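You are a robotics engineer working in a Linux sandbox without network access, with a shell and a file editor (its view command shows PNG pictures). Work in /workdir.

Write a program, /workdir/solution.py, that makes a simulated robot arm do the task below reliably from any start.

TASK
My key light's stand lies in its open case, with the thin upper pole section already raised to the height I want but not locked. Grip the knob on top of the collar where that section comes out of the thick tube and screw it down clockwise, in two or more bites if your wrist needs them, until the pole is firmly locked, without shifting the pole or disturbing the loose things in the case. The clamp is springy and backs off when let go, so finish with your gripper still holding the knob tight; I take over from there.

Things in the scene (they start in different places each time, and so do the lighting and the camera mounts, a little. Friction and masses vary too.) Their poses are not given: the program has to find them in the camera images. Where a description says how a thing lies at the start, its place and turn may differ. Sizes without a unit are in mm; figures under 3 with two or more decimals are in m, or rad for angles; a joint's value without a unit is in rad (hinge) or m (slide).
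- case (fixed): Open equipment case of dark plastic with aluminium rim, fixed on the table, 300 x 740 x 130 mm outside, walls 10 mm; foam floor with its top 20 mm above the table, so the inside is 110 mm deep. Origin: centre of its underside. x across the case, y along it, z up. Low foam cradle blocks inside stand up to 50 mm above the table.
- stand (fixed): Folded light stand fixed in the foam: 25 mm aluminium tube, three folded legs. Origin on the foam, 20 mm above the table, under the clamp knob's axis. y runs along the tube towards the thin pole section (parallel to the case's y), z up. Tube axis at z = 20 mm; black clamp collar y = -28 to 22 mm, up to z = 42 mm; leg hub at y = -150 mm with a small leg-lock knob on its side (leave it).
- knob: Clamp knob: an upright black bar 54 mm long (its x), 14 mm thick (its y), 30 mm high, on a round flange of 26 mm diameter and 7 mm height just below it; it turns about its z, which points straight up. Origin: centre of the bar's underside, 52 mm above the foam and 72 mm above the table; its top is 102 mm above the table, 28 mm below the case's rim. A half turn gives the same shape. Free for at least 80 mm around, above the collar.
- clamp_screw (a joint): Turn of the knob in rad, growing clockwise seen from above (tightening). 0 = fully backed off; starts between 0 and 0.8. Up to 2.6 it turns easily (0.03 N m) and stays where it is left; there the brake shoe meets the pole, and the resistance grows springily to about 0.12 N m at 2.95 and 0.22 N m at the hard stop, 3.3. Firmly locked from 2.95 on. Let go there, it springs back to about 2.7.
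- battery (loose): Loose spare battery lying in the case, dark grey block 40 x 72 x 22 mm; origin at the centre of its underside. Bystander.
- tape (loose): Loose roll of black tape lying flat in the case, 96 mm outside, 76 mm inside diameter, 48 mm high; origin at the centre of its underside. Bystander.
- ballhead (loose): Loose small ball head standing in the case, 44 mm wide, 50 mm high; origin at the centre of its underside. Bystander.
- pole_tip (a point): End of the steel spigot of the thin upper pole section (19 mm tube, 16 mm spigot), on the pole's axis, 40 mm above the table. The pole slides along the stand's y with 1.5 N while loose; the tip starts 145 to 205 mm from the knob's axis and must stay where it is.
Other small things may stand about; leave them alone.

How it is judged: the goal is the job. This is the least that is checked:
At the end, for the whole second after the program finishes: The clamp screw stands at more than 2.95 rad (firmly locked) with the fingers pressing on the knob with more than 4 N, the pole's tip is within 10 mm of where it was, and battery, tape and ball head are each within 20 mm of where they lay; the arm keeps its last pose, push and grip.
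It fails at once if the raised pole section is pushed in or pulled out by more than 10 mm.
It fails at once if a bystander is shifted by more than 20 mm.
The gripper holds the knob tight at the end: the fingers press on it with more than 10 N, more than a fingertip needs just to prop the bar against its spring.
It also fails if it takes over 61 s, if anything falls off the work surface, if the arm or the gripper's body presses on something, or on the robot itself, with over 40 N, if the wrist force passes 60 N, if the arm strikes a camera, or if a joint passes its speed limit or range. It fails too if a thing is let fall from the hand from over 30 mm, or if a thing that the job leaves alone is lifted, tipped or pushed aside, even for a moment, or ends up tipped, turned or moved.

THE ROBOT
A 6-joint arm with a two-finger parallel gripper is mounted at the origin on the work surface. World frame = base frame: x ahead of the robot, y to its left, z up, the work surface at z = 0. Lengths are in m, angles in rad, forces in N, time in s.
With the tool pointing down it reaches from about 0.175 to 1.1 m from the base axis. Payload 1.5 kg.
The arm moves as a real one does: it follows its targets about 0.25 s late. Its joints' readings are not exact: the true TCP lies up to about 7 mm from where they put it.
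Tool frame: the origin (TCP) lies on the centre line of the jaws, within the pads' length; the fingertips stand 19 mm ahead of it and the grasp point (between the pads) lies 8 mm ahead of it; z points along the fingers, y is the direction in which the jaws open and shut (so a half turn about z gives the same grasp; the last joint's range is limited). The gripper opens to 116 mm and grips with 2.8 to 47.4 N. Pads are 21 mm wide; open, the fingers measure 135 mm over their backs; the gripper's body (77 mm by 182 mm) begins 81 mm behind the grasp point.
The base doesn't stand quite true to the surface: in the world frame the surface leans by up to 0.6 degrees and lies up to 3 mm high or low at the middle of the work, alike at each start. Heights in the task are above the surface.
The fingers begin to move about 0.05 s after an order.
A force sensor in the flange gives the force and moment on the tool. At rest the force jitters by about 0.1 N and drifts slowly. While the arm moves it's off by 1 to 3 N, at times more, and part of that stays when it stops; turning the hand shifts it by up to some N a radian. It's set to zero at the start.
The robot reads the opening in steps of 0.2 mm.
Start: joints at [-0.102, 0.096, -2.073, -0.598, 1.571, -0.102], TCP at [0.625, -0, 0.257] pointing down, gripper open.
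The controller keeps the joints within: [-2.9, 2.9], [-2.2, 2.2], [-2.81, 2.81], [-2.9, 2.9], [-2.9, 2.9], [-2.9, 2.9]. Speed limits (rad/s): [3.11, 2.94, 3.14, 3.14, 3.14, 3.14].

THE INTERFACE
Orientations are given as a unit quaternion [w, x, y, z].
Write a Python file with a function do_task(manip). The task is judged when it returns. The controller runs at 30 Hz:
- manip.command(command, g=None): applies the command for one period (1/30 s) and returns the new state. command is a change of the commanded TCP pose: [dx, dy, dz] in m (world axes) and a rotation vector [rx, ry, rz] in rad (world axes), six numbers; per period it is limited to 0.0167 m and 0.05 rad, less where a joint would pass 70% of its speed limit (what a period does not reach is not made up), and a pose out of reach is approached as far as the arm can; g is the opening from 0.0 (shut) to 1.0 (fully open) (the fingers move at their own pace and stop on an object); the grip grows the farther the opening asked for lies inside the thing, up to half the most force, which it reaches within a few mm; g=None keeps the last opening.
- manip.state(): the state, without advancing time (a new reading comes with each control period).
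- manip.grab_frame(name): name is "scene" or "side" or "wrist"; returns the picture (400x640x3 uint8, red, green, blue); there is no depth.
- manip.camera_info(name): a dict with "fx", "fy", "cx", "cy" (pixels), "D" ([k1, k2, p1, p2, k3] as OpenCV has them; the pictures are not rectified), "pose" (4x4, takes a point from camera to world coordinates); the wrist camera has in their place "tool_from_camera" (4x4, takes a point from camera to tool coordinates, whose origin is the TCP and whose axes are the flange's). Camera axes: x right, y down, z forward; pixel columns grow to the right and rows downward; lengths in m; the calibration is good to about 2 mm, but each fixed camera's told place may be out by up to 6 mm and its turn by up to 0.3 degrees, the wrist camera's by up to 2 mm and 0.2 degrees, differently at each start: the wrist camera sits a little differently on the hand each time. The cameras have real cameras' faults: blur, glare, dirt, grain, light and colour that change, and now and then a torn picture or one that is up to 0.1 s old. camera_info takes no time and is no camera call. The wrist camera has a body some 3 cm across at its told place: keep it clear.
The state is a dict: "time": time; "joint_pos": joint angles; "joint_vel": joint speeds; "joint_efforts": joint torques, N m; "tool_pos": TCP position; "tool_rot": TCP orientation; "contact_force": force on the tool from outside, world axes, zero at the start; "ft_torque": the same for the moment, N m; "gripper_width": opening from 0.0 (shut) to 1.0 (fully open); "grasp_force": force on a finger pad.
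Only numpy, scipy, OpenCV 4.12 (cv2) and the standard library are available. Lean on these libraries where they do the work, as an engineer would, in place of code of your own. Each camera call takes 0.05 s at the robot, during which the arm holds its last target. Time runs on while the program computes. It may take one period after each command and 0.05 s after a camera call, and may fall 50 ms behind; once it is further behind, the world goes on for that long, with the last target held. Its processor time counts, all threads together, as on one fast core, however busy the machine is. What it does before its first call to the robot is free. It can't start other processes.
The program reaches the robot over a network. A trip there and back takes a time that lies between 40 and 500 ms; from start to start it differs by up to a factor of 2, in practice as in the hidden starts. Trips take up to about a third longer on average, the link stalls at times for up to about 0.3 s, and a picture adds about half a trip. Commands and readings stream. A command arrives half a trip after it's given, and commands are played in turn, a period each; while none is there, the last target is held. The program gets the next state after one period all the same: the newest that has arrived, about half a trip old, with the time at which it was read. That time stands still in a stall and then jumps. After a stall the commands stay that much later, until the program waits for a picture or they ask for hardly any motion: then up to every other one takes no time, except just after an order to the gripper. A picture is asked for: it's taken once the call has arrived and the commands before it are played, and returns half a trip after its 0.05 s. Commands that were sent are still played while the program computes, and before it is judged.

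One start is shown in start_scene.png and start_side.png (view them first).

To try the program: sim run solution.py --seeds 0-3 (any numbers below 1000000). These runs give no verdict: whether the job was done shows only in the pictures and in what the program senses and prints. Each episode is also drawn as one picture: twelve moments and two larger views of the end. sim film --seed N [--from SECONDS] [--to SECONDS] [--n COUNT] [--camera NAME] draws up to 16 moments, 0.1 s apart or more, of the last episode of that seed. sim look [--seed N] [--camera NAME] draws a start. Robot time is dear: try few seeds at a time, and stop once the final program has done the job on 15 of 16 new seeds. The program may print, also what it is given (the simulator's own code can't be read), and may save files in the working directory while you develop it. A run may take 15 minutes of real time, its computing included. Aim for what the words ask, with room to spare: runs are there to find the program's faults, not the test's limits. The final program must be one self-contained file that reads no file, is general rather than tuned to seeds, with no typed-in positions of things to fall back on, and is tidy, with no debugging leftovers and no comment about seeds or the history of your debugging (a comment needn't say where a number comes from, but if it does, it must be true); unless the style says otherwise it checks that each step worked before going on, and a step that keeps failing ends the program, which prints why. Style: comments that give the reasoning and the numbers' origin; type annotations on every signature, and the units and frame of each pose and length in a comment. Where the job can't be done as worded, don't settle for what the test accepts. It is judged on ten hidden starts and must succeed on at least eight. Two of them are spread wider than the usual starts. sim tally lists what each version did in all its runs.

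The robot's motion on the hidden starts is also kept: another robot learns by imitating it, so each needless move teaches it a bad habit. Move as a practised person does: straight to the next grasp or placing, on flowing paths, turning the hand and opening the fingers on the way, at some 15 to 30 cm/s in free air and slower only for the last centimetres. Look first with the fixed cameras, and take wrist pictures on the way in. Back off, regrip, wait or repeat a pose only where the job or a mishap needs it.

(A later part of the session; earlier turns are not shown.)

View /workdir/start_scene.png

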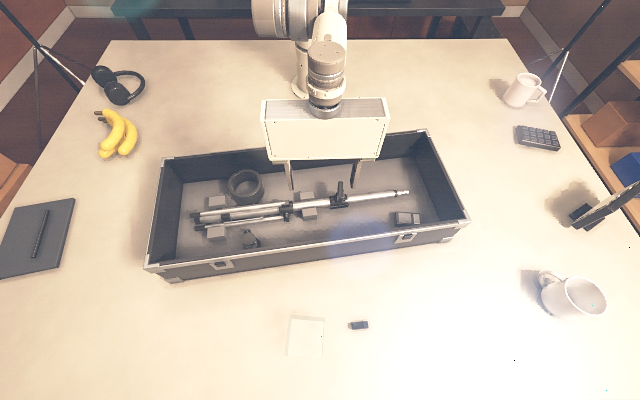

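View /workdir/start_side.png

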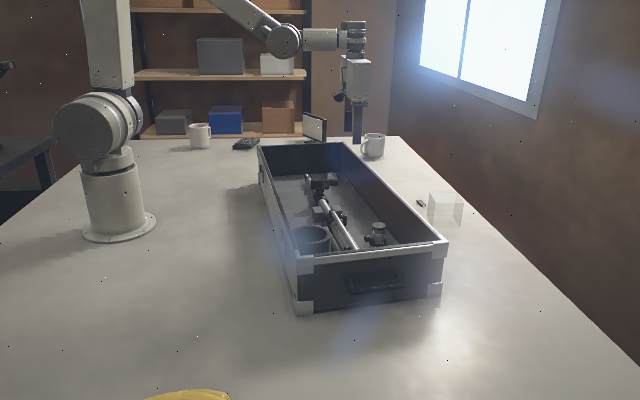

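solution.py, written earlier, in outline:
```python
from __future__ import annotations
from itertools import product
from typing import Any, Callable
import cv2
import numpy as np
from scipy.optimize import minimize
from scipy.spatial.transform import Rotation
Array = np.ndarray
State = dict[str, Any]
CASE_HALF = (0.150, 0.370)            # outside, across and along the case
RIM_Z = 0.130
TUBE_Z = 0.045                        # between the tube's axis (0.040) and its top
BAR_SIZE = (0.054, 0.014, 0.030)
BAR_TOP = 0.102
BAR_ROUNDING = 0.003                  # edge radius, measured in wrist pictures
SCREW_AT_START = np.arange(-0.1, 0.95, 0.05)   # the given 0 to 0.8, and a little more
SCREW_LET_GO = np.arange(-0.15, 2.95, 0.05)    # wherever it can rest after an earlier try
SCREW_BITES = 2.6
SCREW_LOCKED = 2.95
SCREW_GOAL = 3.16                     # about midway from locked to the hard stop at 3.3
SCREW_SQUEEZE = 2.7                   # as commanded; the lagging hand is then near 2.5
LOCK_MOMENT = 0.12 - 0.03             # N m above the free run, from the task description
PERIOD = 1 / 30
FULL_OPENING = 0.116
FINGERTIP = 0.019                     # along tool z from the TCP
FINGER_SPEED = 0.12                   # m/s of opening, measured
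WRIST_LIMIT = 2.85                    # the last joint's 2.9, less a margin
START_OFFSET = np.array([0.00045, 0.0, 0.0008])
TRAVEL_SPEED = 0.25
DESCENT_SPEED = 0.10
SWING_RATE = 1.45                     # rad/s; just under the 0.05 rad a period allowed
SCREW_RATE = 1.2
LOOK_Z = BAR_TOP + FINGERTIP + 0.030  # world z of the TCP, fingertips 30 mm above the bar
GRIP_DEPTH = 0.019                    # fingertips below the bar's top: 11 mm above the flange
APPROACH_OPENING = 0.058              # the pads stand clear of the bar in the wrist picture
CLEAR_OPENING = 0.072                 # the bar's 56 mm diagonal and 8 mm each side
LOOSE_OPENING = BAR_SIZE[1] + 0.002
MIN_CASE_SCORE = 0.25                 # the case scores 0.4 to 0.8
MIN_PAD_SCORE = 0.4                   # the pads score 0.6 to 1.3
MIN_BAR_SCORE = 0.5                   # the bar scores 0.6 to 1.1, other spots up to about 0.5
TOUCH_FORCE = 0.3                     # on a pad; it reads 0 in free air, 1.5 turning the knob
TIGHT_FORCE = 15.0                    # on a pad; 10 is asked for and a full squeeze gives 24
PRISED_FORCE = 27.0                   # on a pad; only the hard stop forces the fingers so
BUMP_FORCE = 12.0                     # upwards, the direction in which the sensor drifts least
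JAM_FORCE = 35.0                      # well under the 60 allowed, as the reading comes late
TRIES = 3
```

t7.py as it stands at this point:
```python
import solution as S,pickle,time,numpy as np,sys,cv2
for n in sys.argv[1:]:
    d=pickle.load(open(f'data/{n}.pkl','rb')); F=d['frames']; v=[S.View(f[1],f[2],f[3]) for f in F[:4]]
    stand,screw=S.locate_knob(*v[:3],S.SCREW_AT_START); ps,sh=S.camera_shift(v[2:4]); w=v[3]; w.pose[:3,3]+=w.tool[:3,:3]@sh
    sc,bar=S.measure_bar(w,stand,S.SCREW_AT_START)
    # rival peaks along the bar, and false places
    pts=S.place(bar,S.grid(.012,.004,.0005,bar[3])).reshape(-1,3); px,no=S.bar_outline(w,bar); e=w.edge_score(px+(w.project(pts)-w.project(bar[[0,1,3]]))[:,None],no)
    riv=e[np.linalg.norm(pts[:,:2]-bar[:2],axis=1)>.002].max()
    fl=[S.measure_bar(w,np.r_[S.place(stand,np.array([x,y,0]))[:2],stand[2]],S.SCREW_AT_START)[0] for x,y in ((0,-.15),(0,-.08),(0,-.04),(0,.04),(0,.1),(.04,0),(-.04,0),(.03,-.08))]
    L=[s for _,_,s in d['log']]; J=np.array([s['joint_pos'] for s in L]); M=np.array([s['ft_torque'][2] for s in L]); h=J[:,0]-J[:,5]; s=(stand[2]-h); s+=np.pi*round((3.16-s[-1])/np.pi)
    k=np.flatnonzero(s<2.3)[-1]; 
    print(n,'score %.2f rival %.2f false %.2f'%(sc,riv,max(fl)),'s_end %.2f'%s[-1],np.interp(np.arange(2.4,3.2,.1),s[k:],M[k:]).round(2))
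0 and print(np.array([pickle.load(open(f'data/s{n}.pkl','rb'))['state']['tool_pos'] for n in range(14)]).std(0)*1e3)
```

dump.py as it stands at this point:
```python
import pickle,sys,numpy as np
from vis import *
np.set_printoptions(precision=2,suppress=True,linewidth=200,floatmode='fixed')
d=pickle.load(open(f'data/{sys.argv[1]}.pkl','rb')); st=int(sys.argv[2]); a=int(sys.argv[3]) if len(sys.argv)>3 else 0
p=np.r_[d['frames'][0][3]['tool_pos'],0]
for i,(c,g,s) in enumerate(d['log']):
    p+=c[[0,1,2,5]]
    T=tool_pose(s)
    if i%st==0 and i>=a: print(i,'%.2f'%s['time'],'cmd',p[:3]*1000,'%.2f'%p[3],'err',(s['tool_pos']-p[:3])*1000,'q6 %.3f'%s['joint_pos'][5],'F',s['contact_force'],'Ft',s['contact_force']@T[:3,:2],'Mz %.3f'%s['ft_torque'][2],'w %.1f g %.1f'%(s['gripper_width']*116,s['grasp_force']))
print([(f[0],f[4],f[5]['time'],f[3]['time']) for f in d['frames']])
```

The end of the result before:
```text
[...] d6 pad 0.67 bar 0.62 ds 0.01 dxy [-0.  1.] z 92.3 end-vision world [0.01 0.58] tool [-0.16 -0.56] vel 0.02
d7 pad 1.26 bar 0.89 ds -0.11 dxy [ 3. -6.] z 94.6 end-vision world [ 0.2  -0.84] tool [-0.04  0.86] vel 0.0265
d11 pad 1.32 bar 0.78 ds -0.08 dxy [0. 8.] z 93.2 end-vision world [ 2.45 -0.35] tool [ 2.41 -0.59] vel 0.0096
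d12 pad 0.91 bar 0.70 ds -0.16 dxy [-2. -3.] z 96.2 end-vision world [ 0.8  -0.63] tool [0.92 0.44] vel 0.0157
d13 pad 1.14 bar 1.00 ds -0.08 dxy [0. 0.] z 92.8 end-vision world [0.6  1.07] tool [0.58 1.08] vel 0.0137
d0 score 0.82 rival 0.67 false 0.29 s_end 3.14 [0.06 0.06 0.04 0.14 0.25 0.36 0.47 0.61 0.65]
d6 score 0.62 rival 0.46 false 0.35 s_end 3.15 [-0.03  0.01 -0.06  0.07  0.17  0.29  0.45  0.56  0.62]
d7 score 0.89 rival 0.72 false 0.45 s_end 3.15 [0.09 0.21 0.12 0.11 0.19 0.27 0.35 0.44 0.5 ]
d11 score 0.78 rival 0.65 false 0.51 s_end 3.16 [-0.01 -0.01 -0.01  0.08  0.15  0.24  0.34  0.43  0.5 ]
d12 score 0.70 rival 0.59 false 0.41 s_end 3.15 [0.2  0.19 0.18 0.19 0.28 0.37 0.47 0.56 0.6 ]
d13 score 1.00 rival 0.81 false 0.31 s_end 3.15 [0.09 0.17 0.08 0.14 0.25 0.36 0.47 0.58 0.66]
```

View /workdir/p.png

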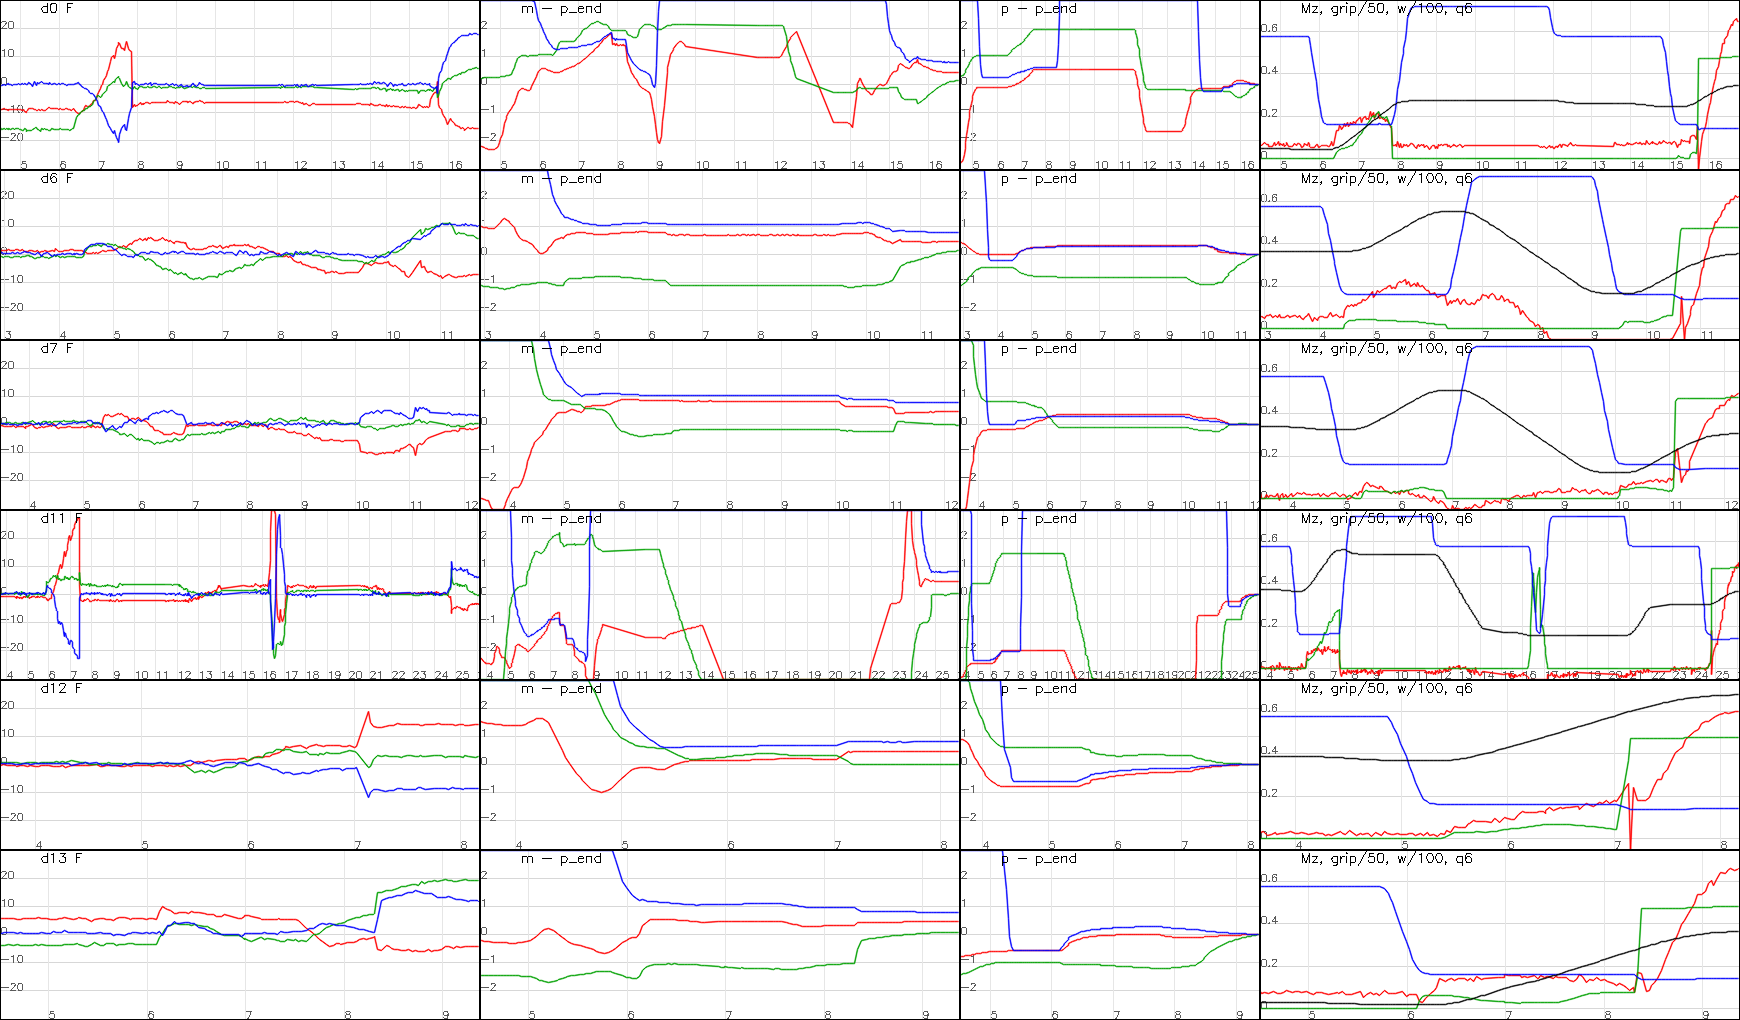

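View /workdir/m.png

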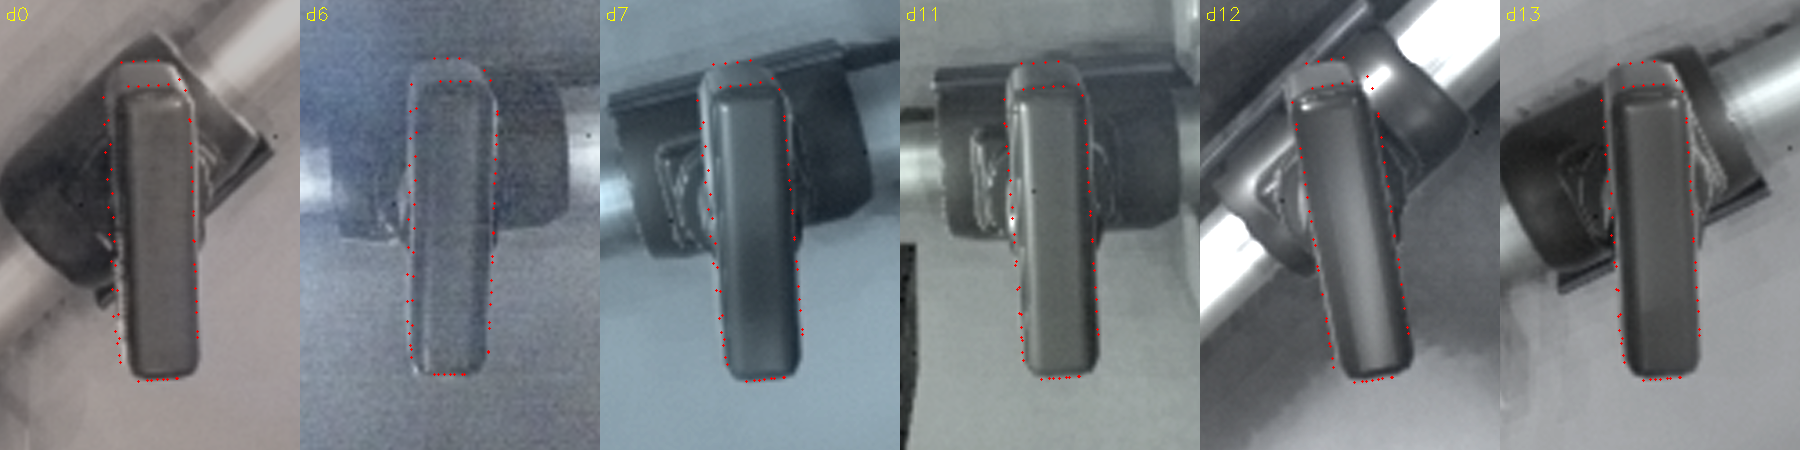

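```bash
cd /workdir; cat > t8.py <<'E'
import solution as S,pickle,time,numpy as np,sys,cv2
ims=[]
for n in sys.argv[1:]:
  d=pickle.load(open(f'data/{n}.pkl','rb')); F=d['frames']; V=[S.View(f[1],f[2],f[3]) for f in F]
  print([f[0] for f in F], 'end',d['log'][-1][2]['tool_pos']*1e3)
  for i in [i for i,f in enumerate(F) if f[0]=='scene']:
    v=V[i:i+4]; sc_=S.SCREW_LET_GO if i else S.SCREW_AT_START
    stand,screw=S.locate_knob(*v[:3],sc_); ps,sh=S.camera_shift(v[2:4]); w=v[3]; w.pose[:3,3]+=w.tool[:3,:3]@sh
    sc,bar=S.measure_bar(w,stand,sc_); m=d['log'][-1][2]['tool_pos']
    print(n,i,stand.round(4),round(screw,2),(sh*1e3).round(2),round(sc,2),bar.round(4),round(stand[2]-bar[2],2),F[i+3][3]['tool_pos'].round(4),F[i+3][3]['joint_pos'][5].round(2))
    px,_=S.bar_outline(w,bar); c0=px.mean(0); k=3.6
    im=cv2.warpAffine(F[i+3][1],np.array([[k,0,150-k*c0[0]],[0,k,225-k*c0[1]]]),(300,450),flags=cv2.INTER_CUBIC); im=cv2.convertScaleAbs(im,alpha=120/(im.mean()+1))
    for q in ((px-c0)*k+(150,225)): cv2.circle(im,tuple(np.rint(q).astype(int)),1,(255,0,0),-1)
    ims.append(im)
cv2.imwrite('m.png',np.hstack(ims)[...,::-1])
E
python3 t8.py d11 d0; sed -i "s/p=np.r_\[d\['frames'\]\[0\]\[3\]\['tool_pos'\],0\]/p=np.r_[d['frames'][0][3]['tool_pos']+(.00045,0,.0008),0]/" dump.py; python3 dump.py d11 4 60 | head -24;  python3 dump.py d0 4 120 | head -20
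```

View /workdir/m.png

```text
['scene', 'side', 'wrist', 'wrist', 'scene', 'side', 'wrist', 'wrist', 'scene', 'side', 'wrist', 'wrist'] end [458.57682321 -18.70018711  95.56196403]
d11 0 [ 0.4556 -0.0261 -0.2844] 0.1 [ 1.87 -2.58  1.35] 0.78 [ 0.4561 -0.0183 -0.3067  0.0932] 0.02 [ 0.4562 -0.0261  0.1519] 0.19
d11 4 [ 0.4542 -0.0217 -0.2871] 1.6 [ 1.8  -2.49  1.48] 0.65 [ 0.4328 -0.0261 -1.7884  0.1075] 1.5 [ 0.457  -0.0223  0.1533] -1.44
d11 8 [ 0.4578 -0.0241 -0.297 ] 2.65 [ 1.75 -2.52  1.74] 0.84 [ 0.4583 -0.0196 -2.9552  0.0951] 2.66 [ 0.4574 -0.0242  0.1516] -0.39
['scene', 'side', 'wrist', 'wrist', 'scene', 'side', 'wrist', 'wrist'] end [510.49976194  89.85290872  94.25640398]
d0 0 [0.5077 0.09   0.089 ] 0.75 [ 1.5  -2.6   2.61] 0.82 [ 0.5104  0.0907 -0.6095  0.0945] 0.7 [0.5087 0.0892 0.1526] -2.42
d0 4 [0.5089 0.0895 0.0908] 2.45 [ 1.08 -2.52  3.01] 0.79 [ 0.5104  0.0895 -2.2449  0.094 ] 2.34 [0.5091 0.0895 0.1511] -0.73
60 4.29 cmd [456.03 -19.83 118.43] -0.34 err [-0.34 -6.33 32.55] q6 0.187 F [-0.58  0.32  0.41] Ft [-0.66 -0.08] Mz 0.013 w 57.9 g 0.0
64 4.44 cmd [456.10 -18.73 105.96] -0.32 err [ 0.01 -7.52 43.23] q6 0.187 F [-0.91  0.48  0.54] Ft [-1.02 -0.11] Mz -0.007 w 57.9 g 0.0
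68 4.58 cmd [456.12 -18.38  96.62] -0.31 err [ 0.11 -7.86 45.79] q6 0.180 F [-1.15  0.40  0.16] Ft [-1.21  0.05] Mz -0.002 w 57.9 g 0.0
72 4.71 cmd [456.12 -18.35  93.32] -0.31 err [-0.18 -5.91 38.17] q6 0.170 F [-1.18 -0.07  0.48] Ft [-1.08  0.48] Mz 0.009 w 57.9 g 0.0
76 4.83 cmd [456.12 -18.35  93.19] -0.31 err [-0.23 -3.45 27.05] q6 0.159 F [-1.13  0.50  0.24] Ft [-1.24 -0.09] Mz 0.011 w 57.9 g 0.0
80 4.97 cmd [456.12 -18.35  93.19] -0.31 err [-0.41 -1.96 15.27] q6 0.146 F [-0.51 -0.56  0.31] Ft [-0.30  0.70] Mz 0.001 w 57.9 g 0.0
84 5.12 cmd [456.12 -18.35  93.19] -0.31 err [-0.62 -0.88  5.64] q6 0.135 F [-1.39  0.32  0.57] Ft [-1.42  0.13] Mz 0.008 w 57.8 g 0.0
88 5.22 cmd [456.12 -18.35  93.19] -0.32 err [-0.40 -0.45  2.48] q6 0.130 F [-0.71  0.23  0.06] Ft [-0.74 -0.00] Mz -0.005 w 47.9 g 0.0
92 5.36 cmd [456.12 -18.35  93.19] -0.40 err [ 0.07 -0.23  1.30] q6 0.128 F [-0.95  0.02  0.20] Ft [-0.91  0.27] Mz 0.001 w 31.0 g 0.0
96 5.49 cmd [456.12 -18.35  93.19] -0.54 err [ 0.24 -0.14  0.87] q6 0.127 F [-0.82  0.09  0.34] Ft [-0.81  0.16] Mz 0.006 w 17.5 g 0.0
100 5.58 cmd [456.12 -18.35  93.19] -0.70 err [ 0.21 -0.10  0.61] q6 0.126 F [-1.11 -0.02  0.47] Ft [-1.05  0.36] Mz 0.004 w 16.1 g 0.0
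104 5.78 cmd [456.12 -18.35  93.19] -0.86 err [ 0.10 -0.07  0.23] q6 0.161 F [-1.08 -0.31  0.16] Ft [-0.92  0.65] Mz 0.004 w 16.0 g 0.0
108 5.91 cmd [456.13 -18.35  93.20] -1.01 err [0.01 0.21 0.09] q6 0.236 F [-1.85  4.53  2.03] Ft [-3.52 -3.40] Mz 0.057 w 16.0 g 1.6
112 6.02 cmd [456.12 -18.22  93.23] -1.17 err [0.00 0.42 0.05] q6 0.330 F [-1.45  4.62  2.10] Ft [-3.52 -3.33] Mz 0.069 w 16.0 g 2.1
116 6.17 cmd [456.14 -18.01  93.25] -1.33 err [0.10 0.55 0.07] q6 0.487 F [0.19 5.89 0.26] Ft [-3.49 -4.75] Mz 0.073 w 16.1 g 2.8
120 6.32 cmd [456.20 -17.78  93.28] -1.48 err [0.20 0.56 0.12] q6 0.657 F [ 3.42  6.66 -4.25] Ft [-2.64 -6.99] Mz 0.094 w 16.1 g 4.0
124 6.42 cmd [456.28 -17.59  93.33] -1.64 err [0.22 0.37 0.14] q6 0.782 F [ 7.26  6.58 -8.48] Ft [-1.24 -9.69] Mz 0.097 w 16.1 g 5.2
128 6.58 cmd [456.37 -17.47  93.39] -1.78 err [0.25 0.21 0.17] q6 0.958 F [  9.73   4.93 -10.00] Ft [ -0.37 -10.86] Mz 0.089 w 16.1 g 6.0
132 6.72 cmd [456.47 -17.39  93.45] -1.86 err [0.26 0.23 0.16] q6 1.125 F [ 15.16   5.21 -14.97] Ft [ -1.00 -15.95] Mz 0.086 w 16.1 g 8.5
136 6.85 cmd [456.58 -17.29  93.53] -1.88 err [0.36 0.34 0.24] q6 1.282 F [ 16.01   6.21 -15.50] Ft [ -4.37 -16.54] Mz 0.088 w 16.1 g 9.3
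140 6.97 cmd [456.58 -17.29  93.53] -1.88 err [0.53 0.48 0.33] q6 1.416 F [ 20.84   5.34 -17.85] Ft [ -5.79 -20.63] Mz 0.090 w 16.3 g 11.0
144 7.12 cmd [456.58 -17.29  93.53] -1.88 err [0.77 0.60 0.33] q6 1.559 F [ 22.42   5.99 -18.59] Ft [ -9.57 -21.03] Mz 0.074 w 16.3 g 11.9
148 7.24 cmd [456.58 -17.29  93.53] -1.88 err [0.86 0.66 0.36] q6 1.632 F [ 25.57   5.78 -21.17] Ft [-11.60 -23.37] Mz 0.072 w 16.3 g 13.2
152 7.38 cmd [456.58 -17.29  93.53] -1.82 err [0.91 0.69 0.37] q6 1.670 F [ 27.06   5.27 -22.83] Ft [-12.39 -24.48] Mz 0.081 w 16.3 g 13.8
120 6.11 cmd [510.44  90.73  94.51] 2.33 err [0.21 0.03 0.83] q6 -2.479 F [ -8.70 -15.98   0.20] Ft [ -2.02 -18.08] Mz 0.061 w 17.1 g 0.0
124 6.23 cmd [510.44  90.73  94.51] 2.17 err [0.15 0.02 0.49] q6 -2.475 F [ -8.94 -16.12   0.14] Ft [ -1.98 -18.33] Mz 0.058 w 16.1 g 0.0
128 6.34 cmd [510.44  90.73  94.51] 2.02 err [0.09 0.02 0.28] q6 -2.450 F [ -8.87 -15.79   0.10] Ft [ -2.30 -17.97] Mz 0.063 w 16.0 g 0.0
132 6.52 cmd [510.45  90.79  94.55] 1.86 err [0.07 0.40 0.17] q6 -2.347 F [-10.30 -10.49  -0.17] Ft [  0.50 -14.69] Mz 0.157 w 16.0 g 2.0
136 6.65 cmd [510.49  90.94  94.61] 1.70 err [0.12 0.29 0.14] q6 -2.223 F [-8.12 -9.12 -1.57] Ft [ -1.69 -12.09] Mz 0.166 w 16.0 g 2.4
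140 6.78 cmd [510.54  91.04  94.66] 1.54 err [0.15 0.19 0.11] q6 -2.082 F [-7.89 -7.89 -2.81] Ft [ -2.46 -10.90] Mz 0.156 w 16.1 g 2.9
144 6.92 cmd [510.59  91.11  94.69] 1.38 err [0.16 0.15 0.08] q6 -1.931 F [-5.77 -5.19 -4.63] Ft [-2.44 -7.38] Mz 0.166 w 16.1 g 4.1
148 7.05 cmd [510.67  91.19  94.72] 1.22 err [0.21 0.30 0.09] q6 -1.775 F [-1.57 -4.50 -7.63] Ft [-3.97 -2.68] Mz 0.192 w 16.1 g 5.6
152 7.17 cmd [510.75  91.33  94.76] 1.06 err [0.24 0.35 0.10] q6 -1.627 F [  2.31  -2.37 -11.67] Ft [-2.64  2.01] Mz 0.197 w 16.1 g 7.3
156 7.32 cmd [510.85  91.47  94.80] 0.90 err [0.31 0.36 0.09] q6 -1.459 F [  8.00  -0.02 -15.75] Ft [0.40 7.94] Mz 0.222 w 16.1 g 9.3
160 7.44 cmd [510.99  91.60  94.84] 0.75 err [0.37 0.30 0.12] q6 -1.312 F [ 10.64   1.74 -17.91] Ft [ 3.81 10.01] Mz 0.206 w 16.1 g 10.0
164 7.55 cmd [511.06  91.66  94.86] 0.67 err [0.45 0.26 0.15] q6 -1.190 F [ 14.62   2.28 -17.61] Ft [ 6.79 13.06] Mz 0.187 w 16.3 g 10.8
168 7.70 cmd [511.06  91.66  94.86] 0.67 err [0.67 0.17 0.32] q6 -1.018 F [ 13.88  -0.09 -15.87] Ft [ 6.50 12.17] Mz 0.177 w 16.1 g 9.7
172 7.85 cmd [511.06  91.66  94.86] 0.67 err [ 0.83 -0.06  0.46] q6 -0.842 F [11.59 -1.50 -8.26] Ft [6.04 9.96] Mz 0.144 w 16.1 g 7.5
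176 7.97 cmd [511.06  91.66  94.86] 0.67 err [ 0.47 -0.05  0.24] q6 -0.725 F [-7.41 -1.57  0.33] Ft [-6.38 -4.08] Mz 0.058 w 27.4 g 0.0
180 8.12 cmd [511.06  91.66  94.86] 0.67 err [ 0.42 -0.06  0.19] q6 -0.657 F [-6.95 -0.82 -0.04] Ft [-5.80 -3.91] Mz 0.053 w 45.4 g 0.0
184 8.23 cmd [511.06  91.66  94.86] 0.67 err [ 0.17 -0.07  0.00] q6 -0.632 F [-6.51 -0.94  0.34] Ft [-5.63 -3.39] Mz 0.066 w 60.8 g 0.0
188 8.38 cmd [511.06  91.66  94.86] 0.67 err [-0.55 -0.25 -0.55] q6 -0.620 F [-6.34 -1.12 -0.23] Ft [-5.65 -3.08] Mz 0.073 w 71.2 g 0.0
192 8.52 cmd [511.06  91.66  95.67] 0.67 err [-0.88 -0.27 -1.61] q6 -0.615 F [-6.49 -0.90 -0.02] Ft [-5.66 -3.32] Mz 0.063 w 72.0 g 0.0
196 8.64 cmd [511.06  91.66 103.12] 0.67 err [-1.10  0.11 -9.17] q6 -0.614 F [-6.50 -1.08  0.03] Ft [-5.77 -3.18] Mz 0.063 w 72.0 g 0.0
Traceback (most recent call last):
  File "/workdir/dump.py", line 9, in <module>
    if i%st==0 and i>=a: print(i,'%.2f'%s['time'],'cmd',p[:3]*1000,'%.2f'%p[3],'err',(s['tool_pos']-p[:3])*1000,'q6 %.3f'%s['joint_pos'][5],'F',s['contact_force'],'Ft',s['contact_force']@T[:3,:2],'Mz %.3f'%s['ft_torque'][2],'w %.1f g %.1f'%(s['gripper_width']*116,s['grasp_force']))
                         ~~~~~^^^^^^^^^^^^^^^^^^^^^^^^^^^^^^^^^^^^^^^^^^^^^^^^^^^^^^^^^^^^^^^^^^^^^^^^^^^^^^^^^^^^^^^^^^^^^^^^^^^^^^^^^^^^^^^^^^^^^^^^^^^^^^^^^^^^^^^^^^^^^^^^^^^^^^^^^^^^^^^^^^^^^^^^^^^^^^^^^^^^^^^^^^^^^^^^^^^^^^^^^^^^^^^^^^^^^^^^^^^^^^^^^^^^^^^^^^^^^^^^^^^^^^^^^^^^
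BrokenPipeError: [Errno 32] Broken pipe
```

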